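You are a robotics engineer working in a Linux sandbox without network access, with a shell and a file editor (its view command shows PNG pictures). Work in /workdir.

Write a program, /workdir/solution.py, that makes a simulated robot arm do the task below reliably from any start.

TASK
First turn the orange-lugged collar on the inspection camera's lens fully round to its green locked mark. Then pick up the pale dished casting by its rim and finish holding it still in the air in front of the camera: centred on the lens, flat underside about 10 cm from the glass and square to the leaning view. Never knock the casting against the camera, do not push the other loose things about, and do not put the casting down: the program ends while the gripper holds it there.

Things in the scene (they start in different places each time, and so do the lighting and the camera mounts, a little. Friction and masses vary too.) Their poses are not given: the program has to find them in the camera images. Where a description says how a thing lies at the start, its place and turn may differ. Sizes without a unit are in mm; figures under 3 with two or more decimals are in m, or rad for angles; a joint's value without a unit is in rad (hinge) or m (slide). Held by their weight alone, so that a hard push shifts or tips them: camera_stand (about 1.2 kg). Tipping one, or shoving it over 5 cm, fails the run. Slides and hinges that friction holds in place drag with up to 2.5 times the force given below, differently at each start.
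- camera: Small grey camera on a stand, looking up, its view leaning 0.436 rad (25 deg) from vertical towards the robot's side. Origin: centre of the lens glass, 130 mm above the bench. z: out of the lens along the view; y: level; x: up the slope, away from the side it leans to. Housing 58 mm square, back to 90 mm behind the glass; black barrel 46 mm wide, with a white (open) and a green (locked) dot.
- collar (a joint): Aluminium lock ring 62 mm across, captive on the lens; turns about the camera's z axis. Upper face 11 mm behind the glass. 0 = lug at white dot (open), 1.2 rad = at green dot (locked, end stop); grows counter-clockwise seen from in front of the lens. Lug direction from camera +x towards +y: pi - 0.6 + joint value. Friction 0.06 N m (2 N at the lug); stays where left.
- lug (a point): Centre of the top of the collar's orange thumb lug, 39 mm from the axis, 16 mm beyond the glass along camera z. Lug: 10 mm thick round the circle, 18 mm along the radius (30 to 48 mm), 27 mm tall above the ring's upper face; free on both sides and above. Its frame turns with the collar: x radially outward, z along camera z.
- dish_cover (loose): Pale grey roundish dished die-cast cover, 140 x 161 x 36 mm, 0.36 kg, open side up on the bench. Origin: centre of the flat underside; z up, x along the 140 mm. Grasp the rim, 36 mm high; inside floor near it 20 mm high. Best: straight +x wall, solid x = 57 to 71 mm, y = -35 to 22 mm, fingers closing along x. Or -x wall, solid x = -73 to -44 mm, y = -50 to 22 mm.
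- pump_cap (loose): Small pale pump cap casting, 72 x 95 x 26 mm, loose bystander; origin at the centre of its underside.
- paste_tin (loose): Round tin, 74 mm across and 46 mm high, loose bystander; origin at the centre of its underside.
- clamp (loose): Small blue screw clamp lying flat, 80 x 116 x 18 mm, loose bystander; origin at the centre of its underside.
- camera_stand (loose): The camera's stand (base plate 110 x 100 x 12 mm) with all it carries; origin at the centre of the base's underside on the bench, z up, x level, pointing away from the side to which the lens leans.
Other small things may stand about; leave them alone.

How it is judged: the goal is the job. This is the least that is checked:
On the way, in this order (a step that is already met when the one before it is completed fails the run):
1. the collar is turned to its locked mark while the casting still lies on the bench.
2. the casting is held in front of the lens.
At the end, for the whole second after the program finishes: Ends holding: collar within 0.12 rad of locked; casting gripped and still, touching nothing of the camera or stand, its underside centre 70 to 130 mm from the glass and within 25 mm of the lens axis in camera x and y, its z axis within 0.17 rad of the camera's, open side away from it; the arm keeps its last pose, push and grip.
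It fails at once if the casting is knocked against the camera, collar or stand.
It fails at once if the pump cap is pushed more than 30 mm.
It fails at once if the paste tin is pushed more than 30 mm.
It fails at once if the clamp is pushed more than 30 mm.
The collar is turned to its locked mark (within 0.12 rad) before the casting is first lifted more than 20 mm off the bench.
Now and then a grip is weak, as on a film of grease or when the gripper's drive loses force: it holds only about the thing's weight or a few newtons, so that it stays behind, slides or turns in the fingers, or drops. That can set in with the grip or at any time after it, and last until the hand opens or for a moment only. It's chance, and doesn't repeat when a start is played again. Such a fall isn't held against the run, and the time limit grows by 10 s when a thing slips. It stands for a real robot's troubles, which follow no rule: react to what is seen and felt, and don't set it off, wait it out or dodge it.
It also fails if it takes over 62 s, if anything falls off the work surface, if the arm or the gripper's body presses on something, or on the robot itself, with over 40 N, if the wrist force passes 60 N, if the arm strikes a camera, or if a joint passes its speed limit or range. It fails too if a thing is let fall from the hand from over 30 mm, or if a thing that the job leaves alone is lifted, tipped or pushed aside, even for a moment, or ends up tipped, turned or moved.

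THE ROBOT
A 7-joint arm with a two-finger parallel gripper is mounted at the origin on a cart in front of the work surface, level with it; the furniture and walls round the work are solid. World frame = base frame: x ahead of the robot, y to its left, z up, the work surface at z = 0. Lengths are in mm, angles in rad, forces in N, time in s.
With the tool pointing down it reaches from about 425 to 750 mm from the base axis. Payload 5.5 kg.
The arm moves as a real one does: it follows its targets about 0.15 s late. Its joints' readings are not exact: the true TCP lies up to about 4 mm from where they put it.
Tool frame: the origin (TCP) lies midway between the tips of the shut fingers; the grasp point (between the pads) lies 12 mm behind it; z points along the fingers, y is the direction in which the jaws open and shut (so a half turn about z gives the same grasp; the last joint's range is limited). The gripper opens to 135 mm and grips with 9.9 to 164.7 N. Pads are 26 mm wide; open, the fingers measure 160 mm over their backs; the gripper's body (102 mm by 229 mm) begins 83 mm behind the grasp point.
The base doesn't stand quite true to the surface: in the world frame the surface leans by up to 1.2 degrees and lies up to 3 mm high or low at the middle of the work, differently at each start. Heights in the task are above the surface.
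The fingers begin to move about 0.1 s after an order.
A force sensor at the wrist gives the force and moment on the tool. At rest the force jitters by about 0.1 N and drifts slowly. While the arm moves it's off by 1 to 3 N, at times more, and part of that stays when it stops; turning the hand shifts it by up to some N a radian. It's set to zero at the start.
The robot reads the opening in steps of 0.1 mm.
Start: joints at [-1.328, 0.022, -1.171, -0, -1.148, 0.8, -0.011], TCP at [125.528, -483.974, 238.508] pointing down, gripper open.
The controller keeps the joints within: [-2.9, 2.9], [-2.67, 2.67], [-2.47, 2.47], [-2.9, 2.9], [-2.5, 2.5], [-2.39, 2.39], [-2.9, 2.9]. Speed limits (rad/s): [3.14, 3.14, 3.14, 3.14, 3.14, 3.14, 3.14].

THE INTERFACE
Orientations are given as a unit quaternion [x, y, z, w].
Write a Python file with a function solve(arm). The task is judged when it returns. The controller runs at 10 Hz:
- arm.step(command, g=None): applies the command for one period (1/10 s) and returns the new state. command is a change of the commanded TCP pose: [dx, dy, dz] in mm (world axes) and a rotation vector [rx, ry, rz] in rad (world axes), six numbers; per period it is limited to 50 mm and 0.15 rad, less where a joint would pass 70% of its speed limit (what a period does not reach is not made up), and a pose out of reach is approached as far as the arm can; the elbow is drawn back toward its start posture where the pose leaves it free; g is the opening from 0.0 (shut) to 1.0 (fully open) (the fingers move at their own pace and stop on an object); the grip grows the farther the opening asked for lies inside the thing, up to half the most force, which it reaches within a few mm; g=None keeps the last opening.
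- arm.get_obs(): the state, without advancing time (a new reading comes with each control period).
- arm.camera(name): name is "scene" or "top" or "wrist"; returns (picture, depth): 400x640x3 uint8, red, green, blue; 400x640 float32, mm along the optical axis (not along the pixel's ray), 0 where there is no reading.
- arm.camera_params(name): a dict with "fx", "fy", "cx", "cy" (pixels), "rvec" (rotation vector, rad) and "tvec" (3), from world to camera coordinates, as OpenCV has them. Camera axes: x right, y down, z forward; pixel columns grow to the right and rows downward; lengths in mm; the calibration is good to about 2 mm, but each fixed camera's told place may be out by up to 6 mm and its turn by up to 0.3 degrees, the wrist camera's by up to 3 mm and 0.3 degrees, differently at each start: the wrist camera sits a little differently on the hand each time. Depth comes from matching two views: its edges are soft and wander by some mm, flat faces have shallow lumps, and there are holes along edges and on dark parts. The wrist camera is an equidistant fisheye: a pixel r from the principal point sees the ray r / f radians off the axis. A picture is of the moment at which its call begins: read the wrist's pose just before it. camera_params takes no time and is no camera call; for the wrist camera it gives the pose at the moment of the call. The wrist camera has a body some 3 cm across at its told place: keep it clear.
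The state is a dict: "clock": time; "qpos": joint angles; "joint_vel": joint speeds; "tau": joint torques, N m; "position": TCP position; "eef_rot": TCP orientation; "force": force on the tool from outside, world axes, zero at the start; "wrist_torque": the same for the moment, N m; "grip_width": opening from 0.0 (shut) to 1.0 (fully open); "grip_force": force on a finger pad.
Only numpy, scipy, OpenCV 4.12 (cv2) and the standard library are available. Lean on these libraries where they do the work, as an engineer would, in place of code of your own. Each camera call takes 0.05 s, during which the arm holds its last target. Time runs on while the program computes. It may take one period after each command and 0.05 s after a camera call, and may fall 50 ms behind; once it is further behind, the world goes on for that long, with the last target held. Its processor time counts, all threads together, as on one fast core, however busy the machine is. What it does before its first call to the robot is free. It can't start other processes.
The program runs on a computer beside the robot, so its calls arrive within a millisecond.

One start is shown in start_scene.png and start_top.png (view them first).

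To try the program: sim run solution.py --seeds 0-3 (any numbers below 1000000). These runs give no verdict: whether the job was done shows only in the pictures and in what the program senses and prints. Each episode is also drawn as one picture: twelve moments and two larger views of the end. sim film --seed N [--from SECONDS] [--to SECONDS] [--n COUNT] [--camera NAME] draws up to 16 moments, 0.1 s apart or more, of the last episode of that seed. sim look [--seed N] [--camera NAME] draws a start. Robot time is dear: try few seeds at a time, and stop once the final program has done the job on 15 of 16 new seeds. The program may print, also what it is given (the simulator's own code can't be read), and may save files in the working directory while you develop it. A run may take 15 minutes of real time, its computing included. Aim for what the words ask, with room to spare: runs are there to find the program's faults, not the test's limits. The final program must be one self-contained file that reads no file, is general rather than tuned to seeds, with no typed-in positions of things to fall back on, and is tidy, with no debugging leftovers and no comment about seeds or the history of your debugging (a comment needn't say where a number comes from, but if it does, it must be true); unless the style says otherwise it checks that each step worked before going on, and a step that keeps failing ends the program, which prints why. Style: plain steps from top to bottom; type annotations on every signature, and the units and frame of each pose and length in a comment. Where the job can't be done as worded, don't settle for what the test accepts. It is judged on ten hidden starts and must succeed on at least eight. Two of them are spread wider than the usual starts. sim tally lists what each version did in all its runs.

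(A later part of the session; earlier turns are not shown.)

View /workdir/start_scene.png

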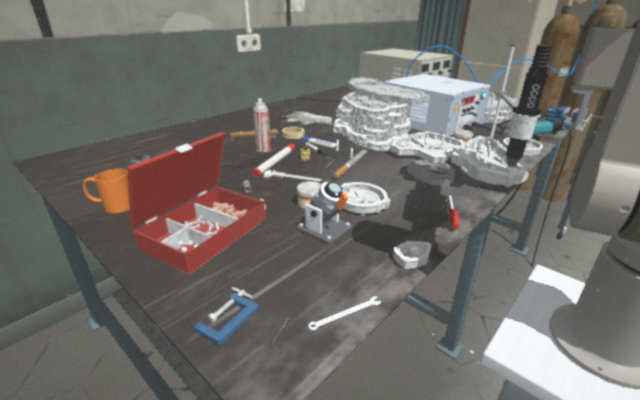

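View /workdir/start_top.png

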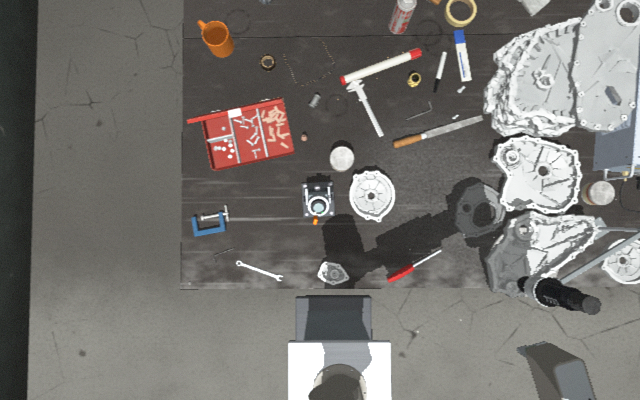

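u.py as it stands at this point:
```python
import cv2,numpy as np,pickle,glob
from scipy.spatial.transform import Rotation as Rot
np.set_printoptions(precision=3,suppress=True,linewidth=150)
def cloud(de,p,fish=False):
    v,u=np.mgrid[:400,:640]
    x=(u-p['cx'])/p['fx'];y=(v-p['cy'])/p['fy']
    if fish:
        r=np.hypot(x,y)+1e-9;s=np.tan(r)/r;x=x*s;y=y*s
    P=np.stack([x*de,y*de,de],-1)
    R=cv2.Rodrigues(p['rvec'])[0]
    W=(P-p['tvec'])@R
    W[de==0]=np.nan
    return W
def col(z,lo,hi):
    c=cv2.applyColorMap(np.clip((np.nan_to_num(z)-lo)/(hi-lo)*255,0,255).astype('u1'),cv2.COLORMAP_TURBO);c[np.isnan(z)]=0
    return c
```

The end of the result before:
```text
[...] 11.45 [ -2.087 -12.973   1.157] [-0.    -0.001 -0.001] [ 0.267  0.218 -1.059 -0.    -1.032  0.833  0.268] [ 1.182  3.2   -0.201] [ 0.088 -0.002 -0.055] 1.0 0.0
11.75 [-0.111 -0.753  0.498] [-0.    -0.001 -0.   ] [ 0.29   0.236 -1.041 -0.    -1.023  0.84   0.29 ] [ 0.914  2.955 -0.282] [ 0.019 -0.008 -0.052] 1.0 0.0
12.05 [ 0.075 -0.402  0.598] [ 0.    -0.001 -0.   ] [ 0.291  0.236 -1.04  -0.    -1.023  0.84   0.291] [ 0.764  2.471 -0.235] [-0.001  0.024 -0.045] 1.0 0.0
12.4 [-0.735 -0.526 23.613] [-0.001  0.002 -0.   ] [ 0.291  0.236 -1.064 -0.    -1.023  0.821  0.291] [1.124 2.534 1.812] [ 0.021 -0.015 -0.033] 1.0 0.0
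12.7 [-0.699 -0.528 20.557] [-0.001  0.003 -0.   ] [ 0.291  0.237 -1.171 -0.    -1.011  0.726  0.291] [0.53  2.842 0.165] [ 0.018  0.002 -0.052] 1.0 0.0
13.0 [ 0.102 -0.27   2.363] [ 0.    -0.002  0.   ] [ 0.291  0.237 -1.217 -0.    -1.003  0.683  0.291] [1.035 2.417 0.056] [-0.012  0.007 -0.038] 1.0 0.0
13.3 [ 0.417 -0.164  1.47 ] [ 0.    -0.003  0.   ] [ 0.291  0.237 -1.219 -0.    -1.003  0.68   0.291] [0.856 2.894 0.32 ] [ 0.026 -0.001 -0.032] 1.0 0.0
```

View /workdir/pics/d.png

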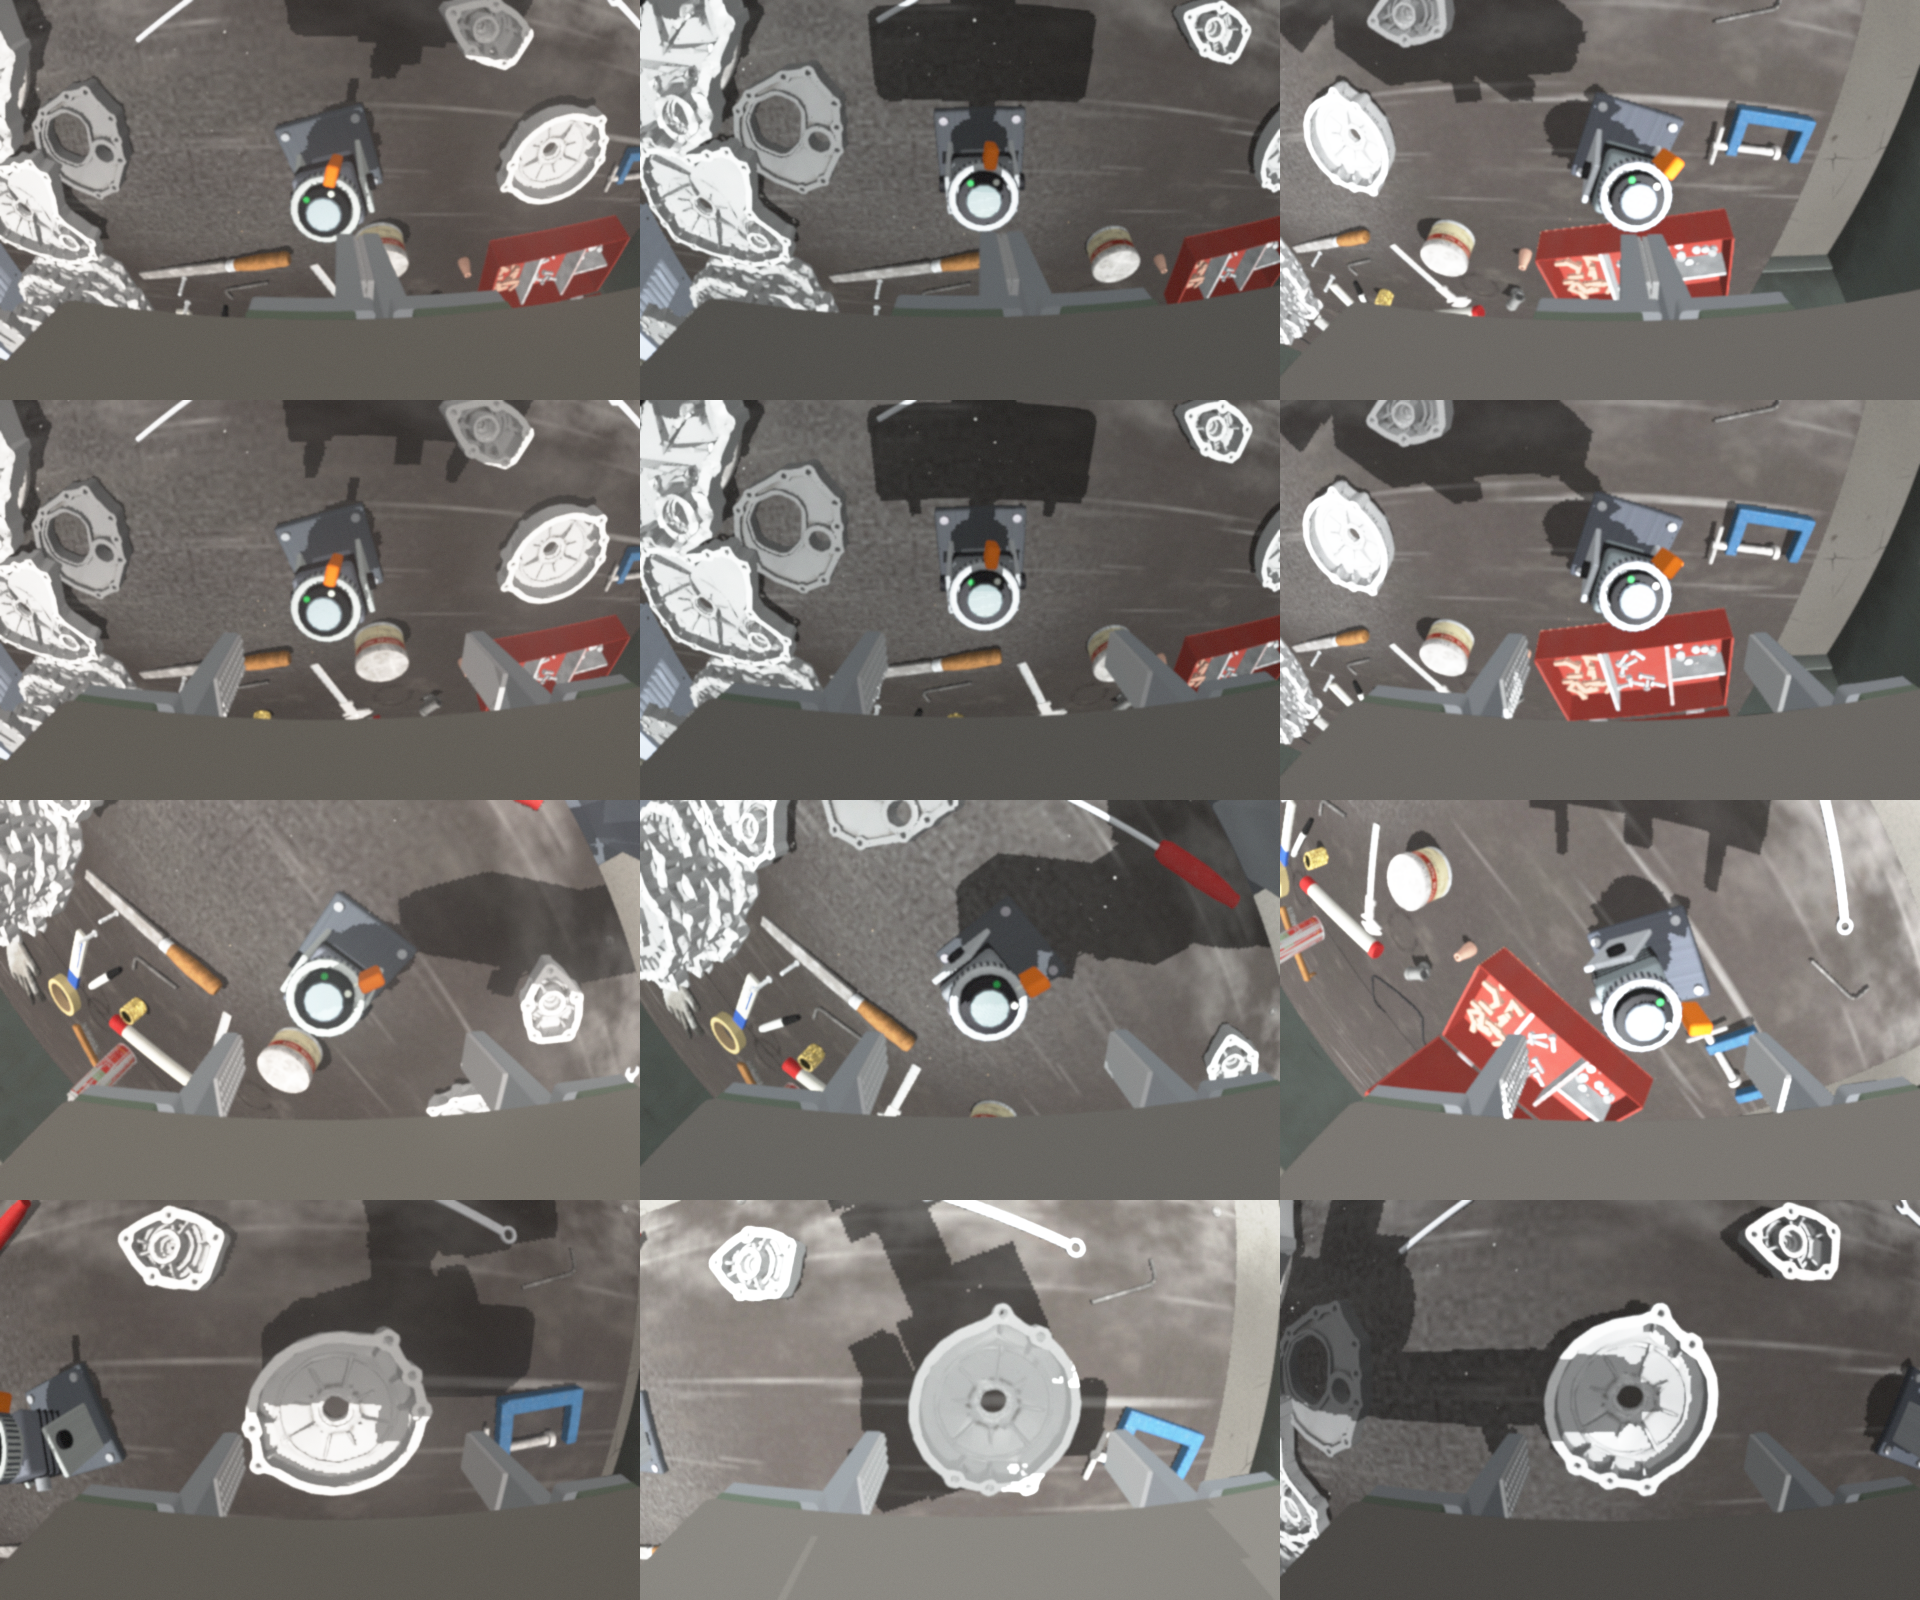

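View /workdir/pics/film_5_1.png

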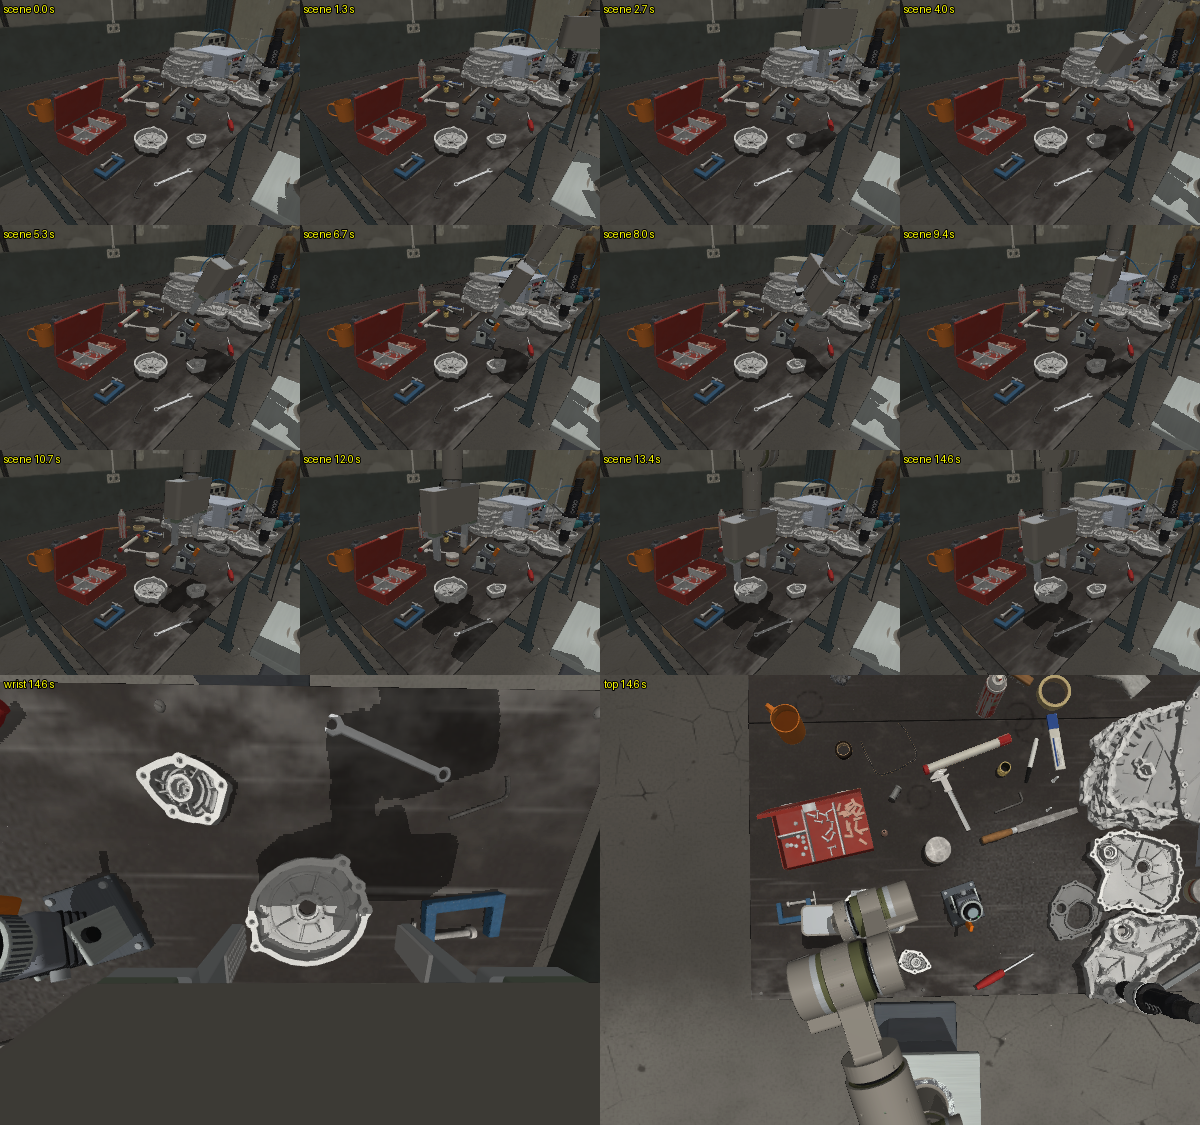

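```bash
cd /workdir; cat >> u.py <<'E'
def proj(P,p):
    c=P@cv2.Rodrigues(p['rvec'])[0].T+p['tvec'];r=np.hypot(c[...,0],c[...,1])+1e-9;t=np.arctan2(r,c[...,2])/r
    return np.stack([p['cx']+p['fx']*t*c[...,0],p['cy']+p['fy']*t*c[...,1]],-1)
def plane(W):
    P=W[np.isfinite(W[...,2])&(abs(W[...,2])<25)&(W[...,0]>350)][::7]
    A=np.c_[P[:,:2],np.ones(len(P))];k=np.ones(len(P),bool)
    for t in (10,5,3,3,2,2):
        c=np.linalg.lstsq(A[k],P[k,2],rcond=None)[0];k=abs(A@c-P[:,2])<t
    return c
E
python -c "
from u import *
rows=[]
for f in sorted(glob.glob('data/c_*')):
  d=pickle.load(open(f,'rb'));r=[]
  (im,de),p,o=d['top'];print('top',plane(cloud(de,p)))
  for k in ['dish_hi','dish']:
    (im,de),p,o=d[k];W=cloud(de,p,True);c=plane(W);H=W[...,2]-W[...,:2]@c[:2]-c[2];print(c,c@[*o['position'][:2],1])
    g=np.arange(-100,100,.4);X,Y=np.meshgrid(g+o['position'][0],-g+o['position'][1]);P=np.stack([X,Y,c[0]*X+c[1]*Y+c[2]+36],-1)
    m=proj(P,p).astype('f4')
    r+=[cv2.remap(im[...,::-1],m,None,cv2.INTER_CUBIC),cv2.remap(col(H,-5,45),m,None,0)]
  rows.append(np.hstack(r))
cv2.imwrite('pics/d.png',np.vstack(rows))
rows=[]
for f in sorted(glob.glob('data/c_*')):
  d=pickle.load(open(f,'rb'));r=[]
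  for k in ['cam_shut','cam2']:
    (im,de),p,o=d[k];W=cloud(de,p,True)
    r+=[cv2.resize(x[130:290,270:430],None,fx=3,fy=3,interpolation=cv2.INTER_CUBIC) for x in (im[...,::-1],col(W[...,2],90,150))]
  rows.append(np.hstack(r))
cv2.imwrite('pics/e.png',np.vstack(rows))
"
```

View /workdir/pics/d.png

View /workdir/pics/e.png

```text
top [-0.019 -0.     2.239]
[-0.01  -0.     7.173] 1.8042638892848712
[-0.009 -0.     7.067] 1.878494042182731
top [  0.016  -0.001 -11.227]
[  0.027   0.006 -16.654] -0.9872108110130267
[  0.027   0.006 -16.755] -0.9772415738016988
top [ 0.001  0.01  -6.482]
[ 0.009  0.015 -8.552] -4.830841705521653
[ 0.01   0.015 -8.255] -4.3568926890442725
```

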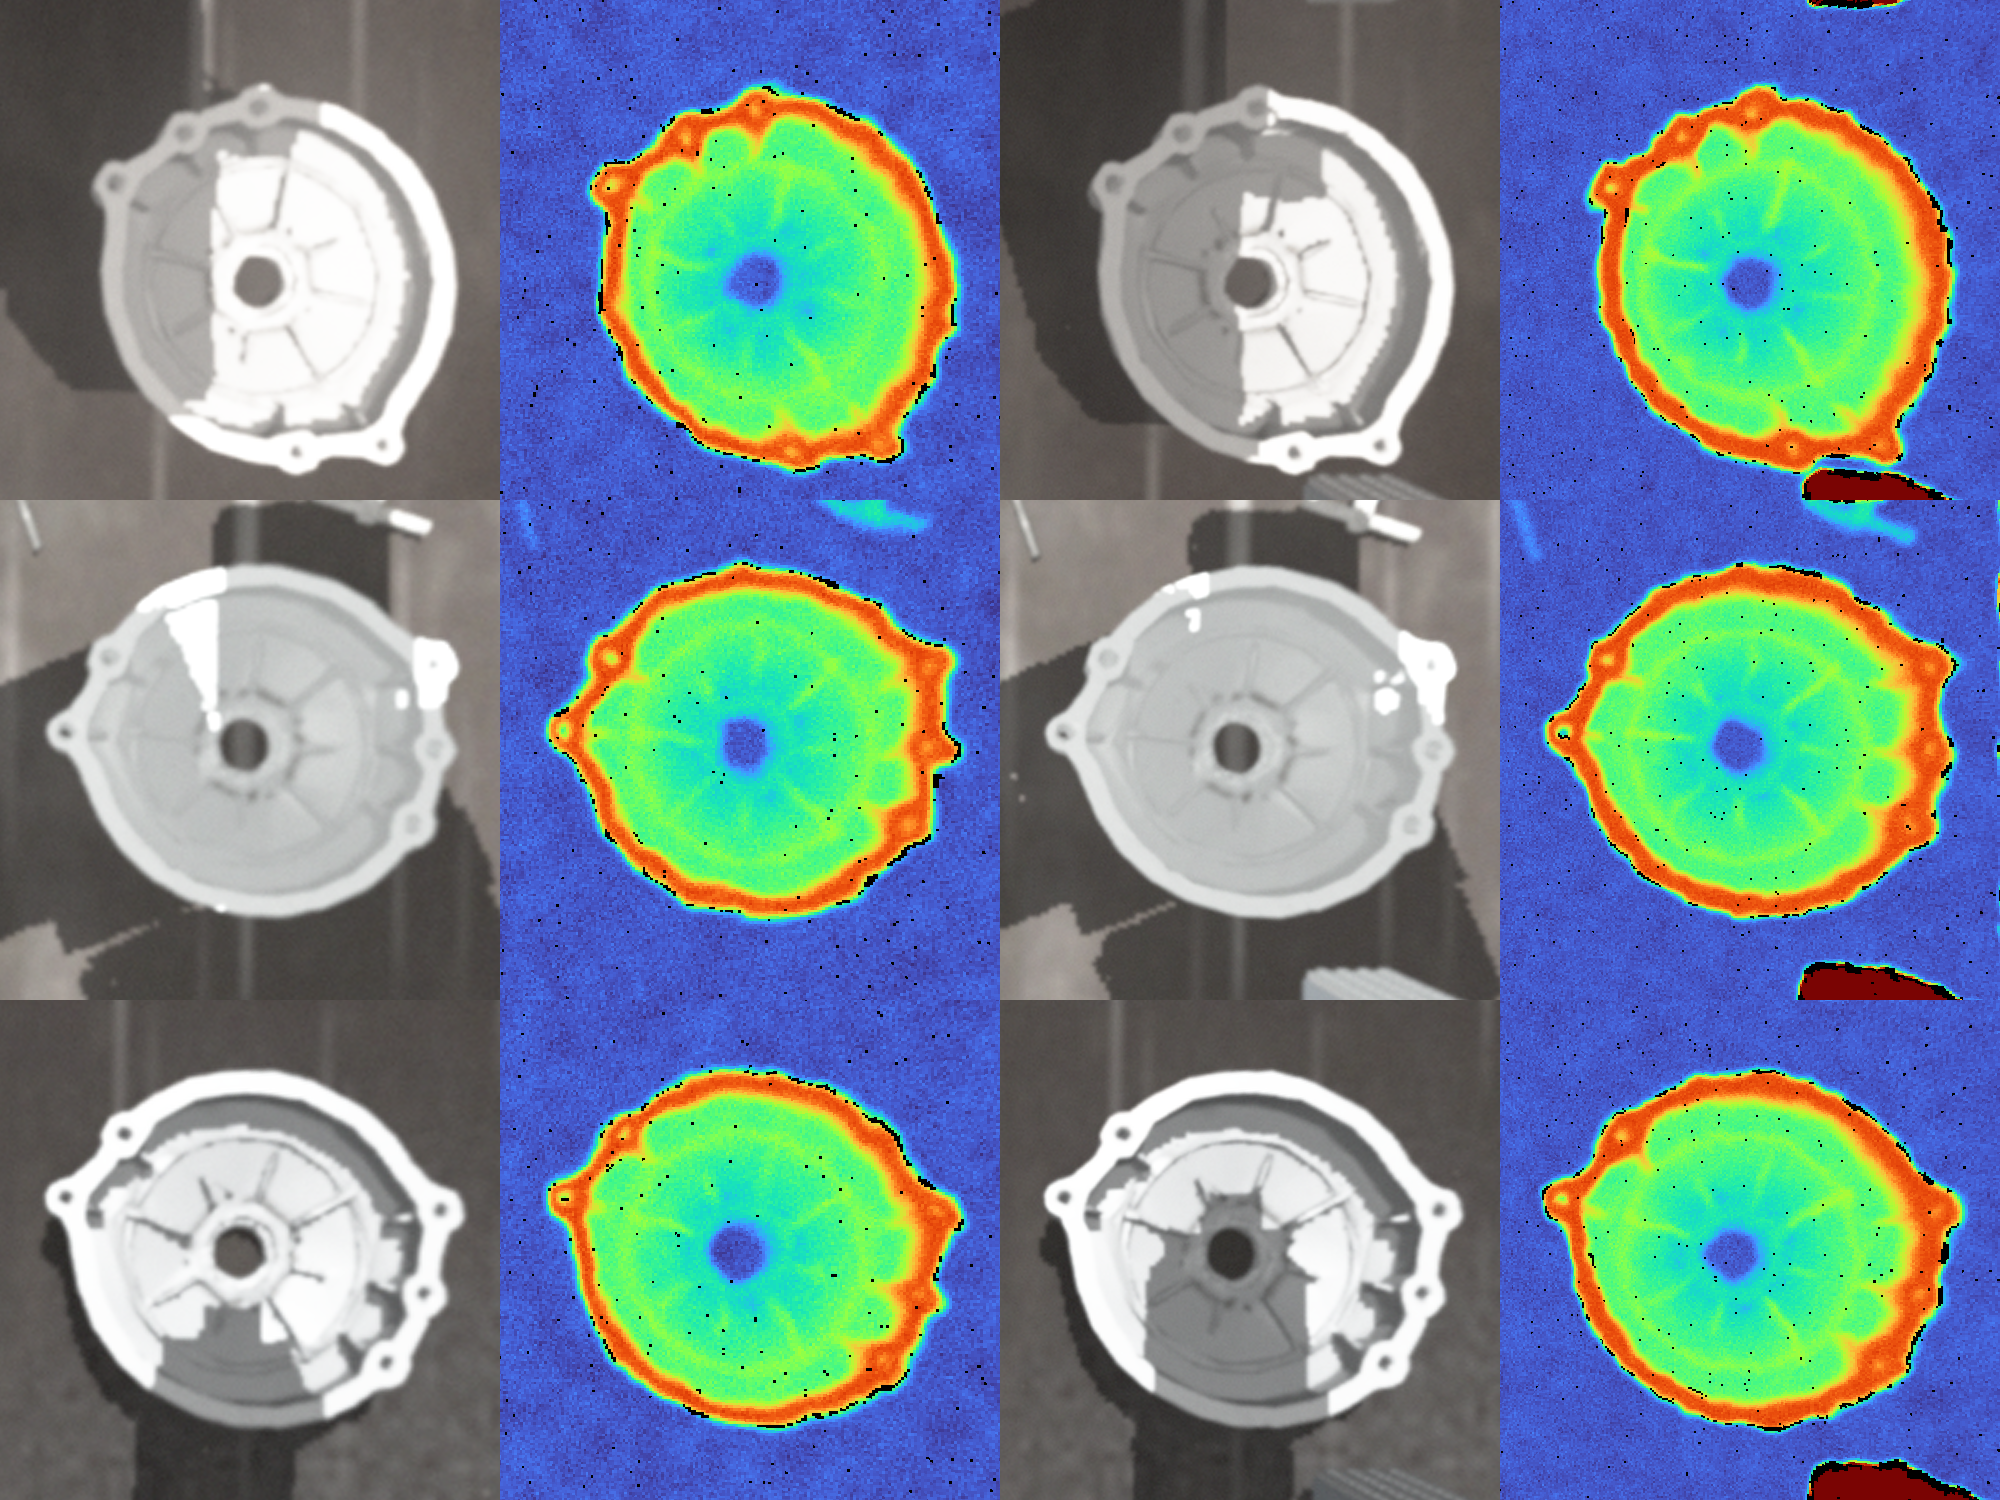

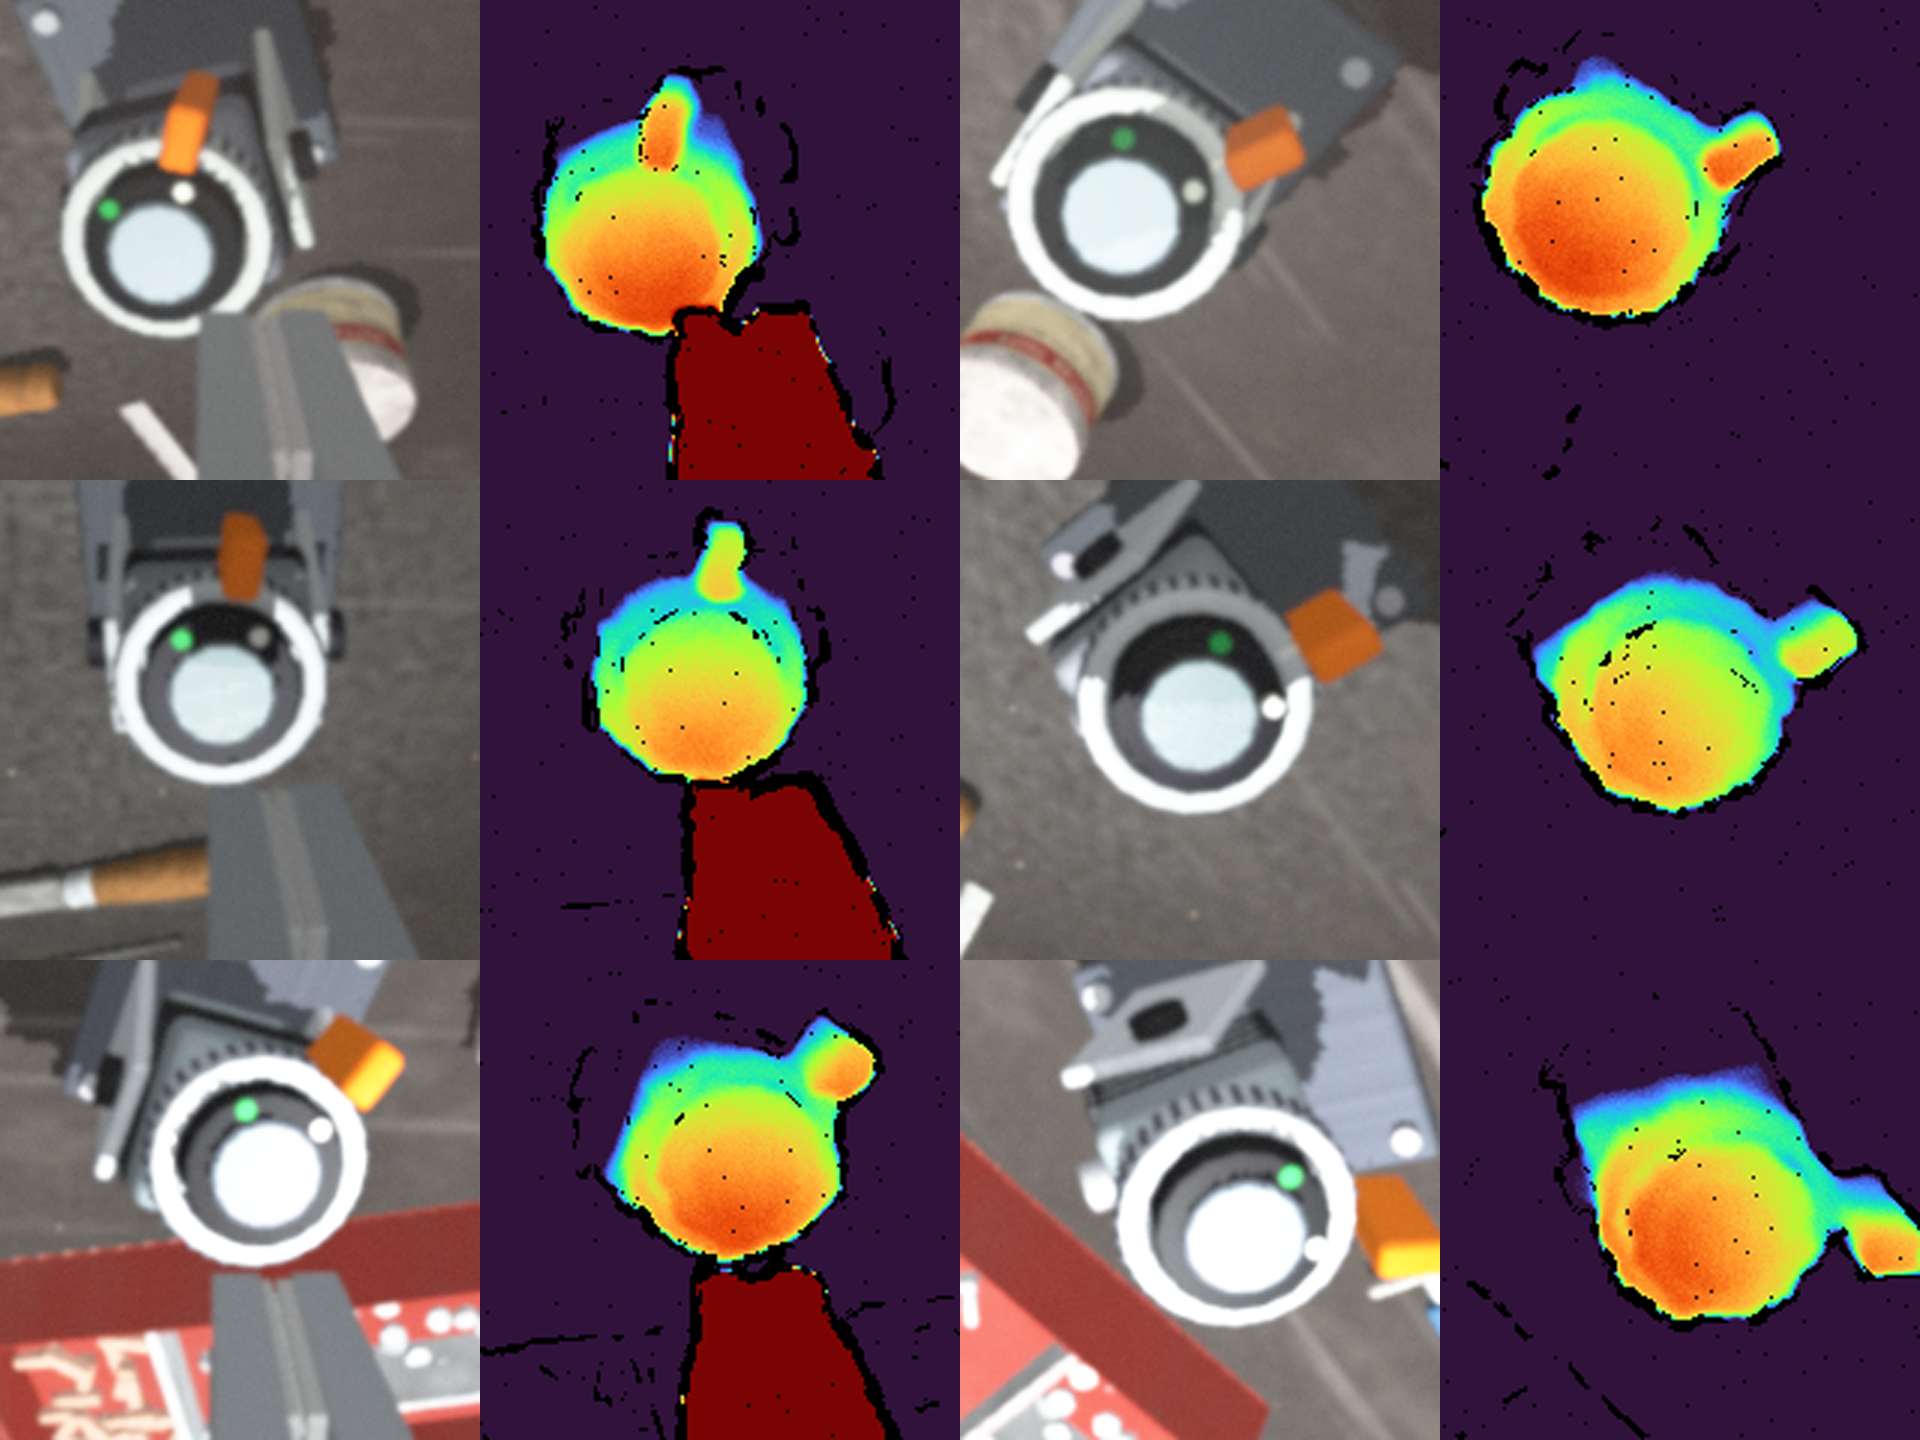

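```bash
cd /workdir; cat > tpl.py <<'E'
from u import *
res=.5;g=np.arange(-100,100,res)+res/2
maps=[]
for f in sorted(glob.glob('data/c_*')):
  d=pickle.load(open(f,'rb'))
  for k in ['dish_hi','dish']:
    (im,de),p,o=d[k];W=cloud(de,p,True);c=plane(W);H=W[...,2]-W[...,:2]@c[:2]-c[2]
    ctr=o['position'][:2].copy()
    for it in range(2):
      X,Y=np.meshgrid(g+ctr[0],g+ctr[1]);P=np.stack([X,Y,c[0]*X+c[1]*Y+c[2]+36],-1)
      m=proj(P,p).astype('f4');h=cv2.remap(np.nan_to_num(H,nan=18).astype('f4'),m,None,1);h[h>50]=0
      M=cv2.morphologyEx((h>29).astype('u1'),cv2.MORPH_OPEN,np.ones((5,5)));cs=max(cv2.findContours(M,0,1)[0],key=cv2.contourArea);mo=cv2.moments(cs)
      ctr=ctr+(np.array([mo['m10'],mo['m01']])/mo['m00']-199.5)*res
    print(np.median(h[cv2.erode(M,np.ones((7,7)))>0]))
    maps.append((h,cv2.remap(im[...,1],m,None,1).astype('f4')))
ref=maps[2][0];al=[]
for h,im in maps:
  a=max(range(0,360,2),key=lambda a:-((cv2.warpAffine(h,cv2.getRotationMatrix2D((199.5,199.5),a,1),(400,400))-ref)**2).sum())
  A=cv2.invertAffineTransform(cv2.getRotationMatrix2D((199.5,199.5),a,1)).astype('f4')
  _,A=cv2.findTransformECC(ref,h,A,cv2.MOTION_EUCLIDEAN)
  al.append([cv2.warpAffine(x,A,(400,400),flags=cv2.WARP_INVERSE_MAP|1) for x in (h,im)])
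h=np.median([a[0] for a in al],0);im=np.mean([a[1]/a[1][150:250,150:250].mean()*180 for a in al],0)
cs=max(cv2.findContours((im>125).astype('u1'),0,1)[0],key=cv2.contourArea)[:,0]*res
for a in range(60,125,3):
  t=np.radians(a);x=cs@[np.cos(t),np.sin(t)];y=cs@[-np.sin(t),np.cos(t)];print(a,np.ptp(x).round(1),np.ptp(y).round(1),(np.ptp(x)*np.ptp(y)).round())
np.savez('data/tpl.npz',h=h,im=im)
cv2.imwrite('pics/d.png',cv2.resize(np.hstack([col(h,-5,45),cv2.cvtColor(np.clip(im,0,255).astype('u1'),8)])[::-1],None,fx=2,fy=2))
E
python tpl.py
```

View /workdir/pics/d.png

```text
35.257385
35.66118
35.19149
35.587673
35.332077
35.757015
Traceback (most recent call last):
  File "/workdir/tpl.py", line 20, in <module>
    _,A=cv2.findTransformECC(ref,h,A,cv2.MOTION_EUCLIDEAN)
        ~~~~~~~~~~~~~~~~~~~~^^^^^^^^^^^^^^^^^^^^^^^^^^^^^^
cv2.error: OpenCV(4.12.0) /io/opencv/modules/video/src/ecc.cpp:589: error: (-7:Iterations do not converge) The algorithm stopped before its convergence. The correlation is going to be minimized. Images may be uncorrelated or non-overlapped in function 'findTransformECC'
```

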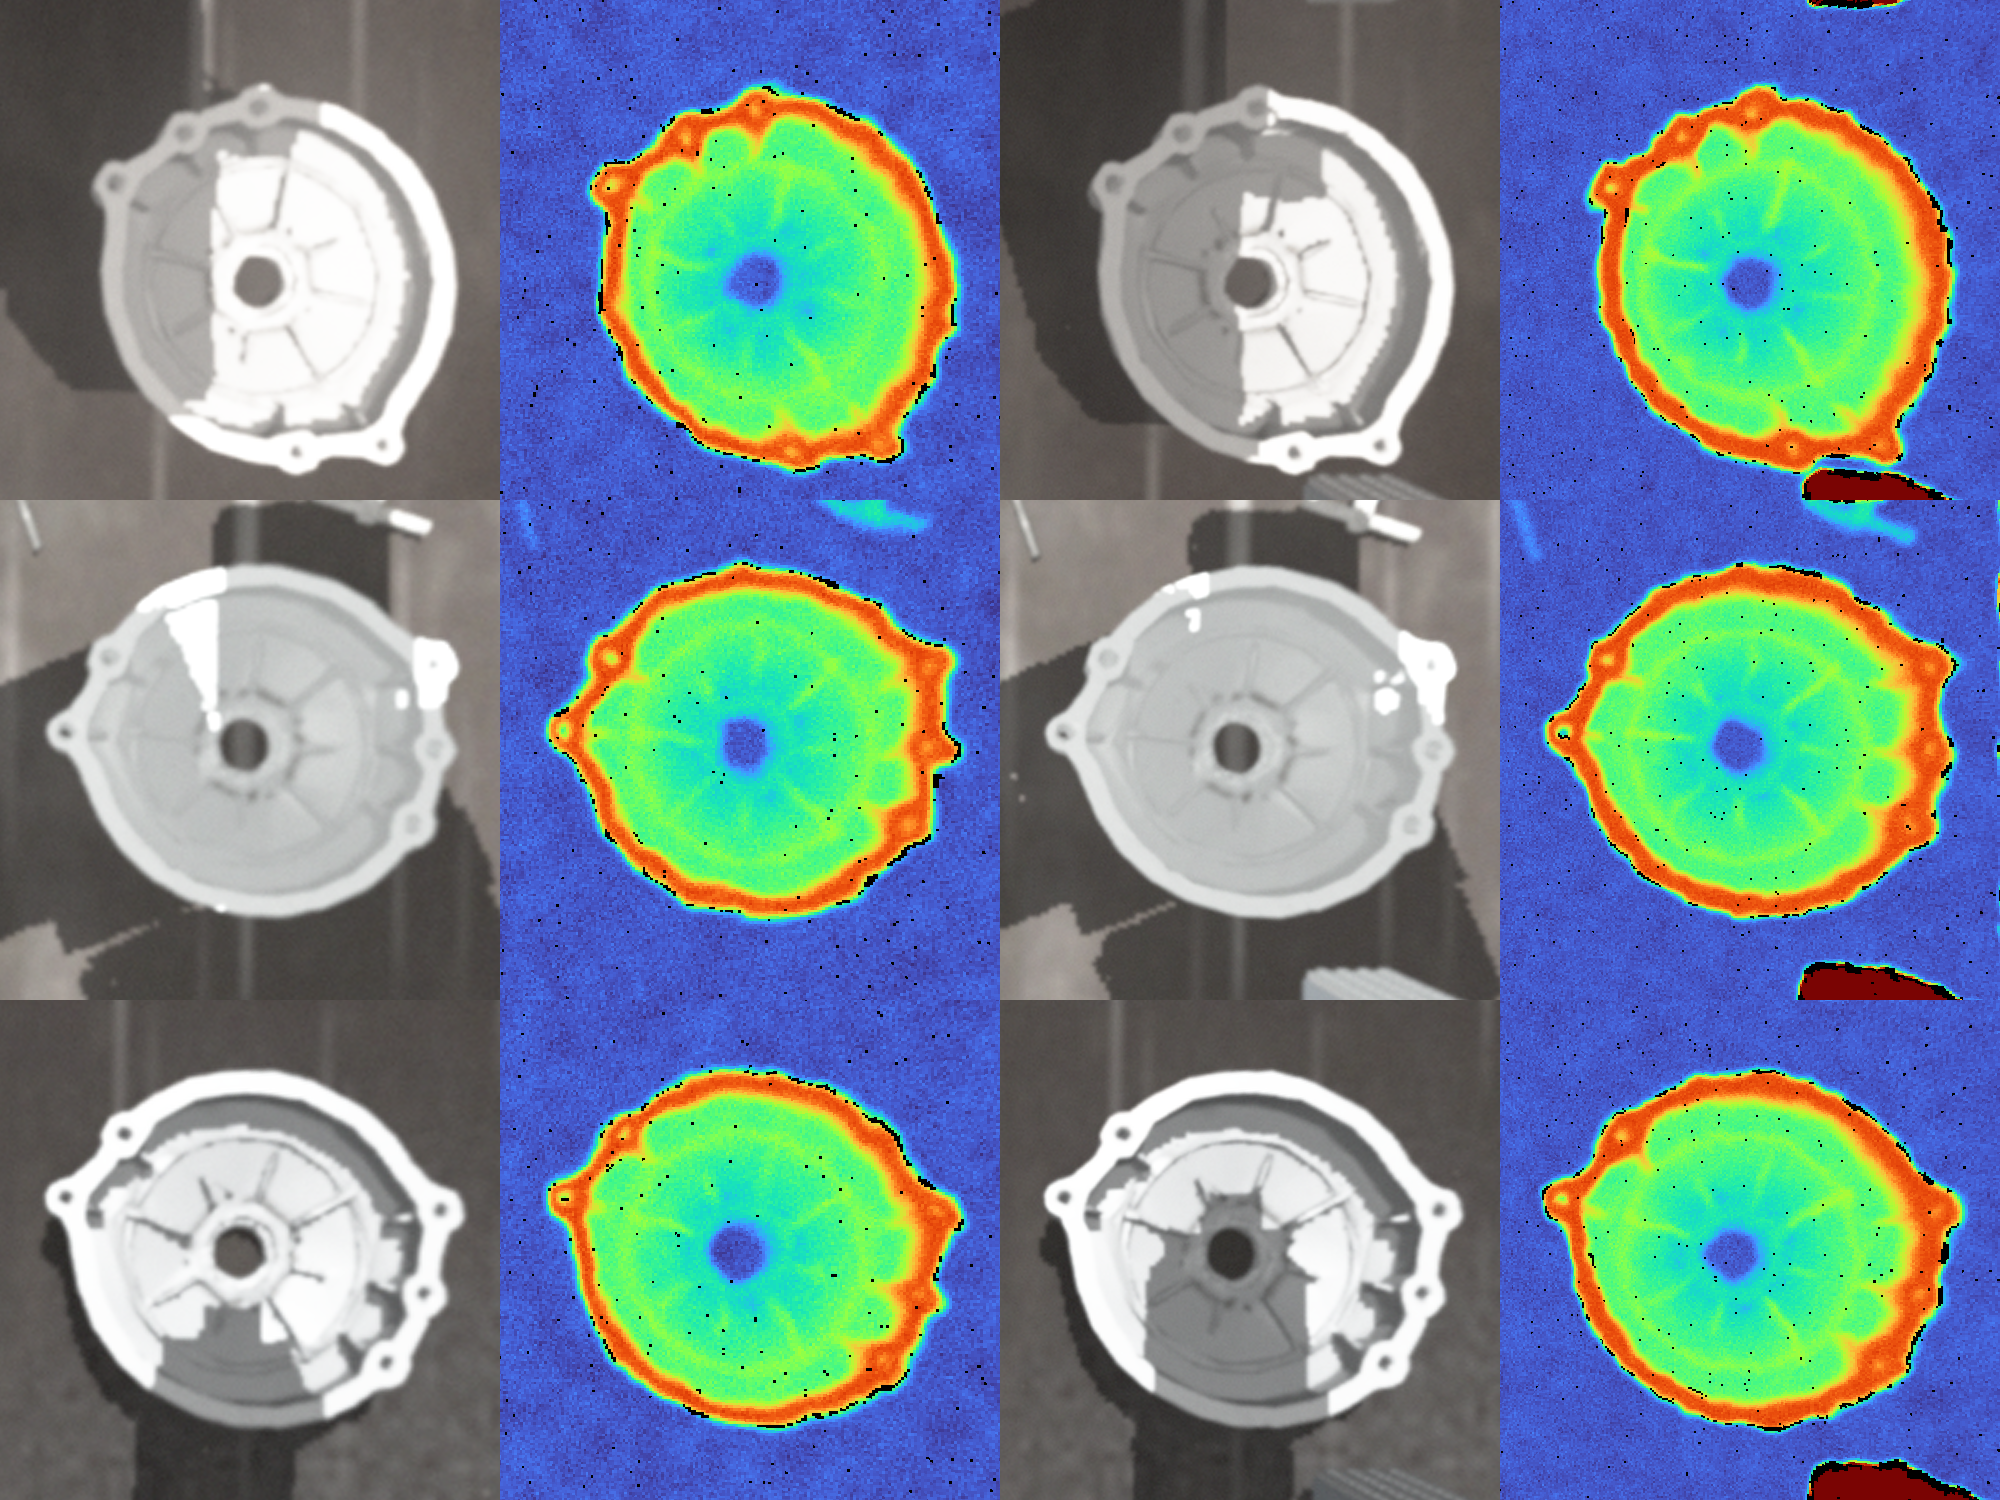

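```bash
cd /workdir; sed -i 's/(h>29).astype/(h>14).astype/; s/,np.ones((5,5)));cs/,np.ones((9,9)));cs/' tpl.py; python tpl.py
```

View /workdir/pics/d.png

```text
18.117426
18.42066
17.863281
18.010046
17.895033
18.095306
Traceback (most recent call last):
  File "/workdir/tpl.py", line 20, in <module>
    _,A=cv2.findTransformECC(ref,h,A,cv2.MOTION_EUCLIDEAN)
        ~~~~~~~~~~~~~~~~~~~~^^^^^^^^^^^^^^^^^^^^^^^^^^^^^^
cv2.error: OpenCV(4.12.0) /io/opencv/modules/video/src/ecc.cpp:589: error: (-7:Iterations do not converge) The algorithm stopped before its convergence. The correlation is going to be minimized. Images may be uncorrelated or non-overlapped in function 'findTransformECC'
```

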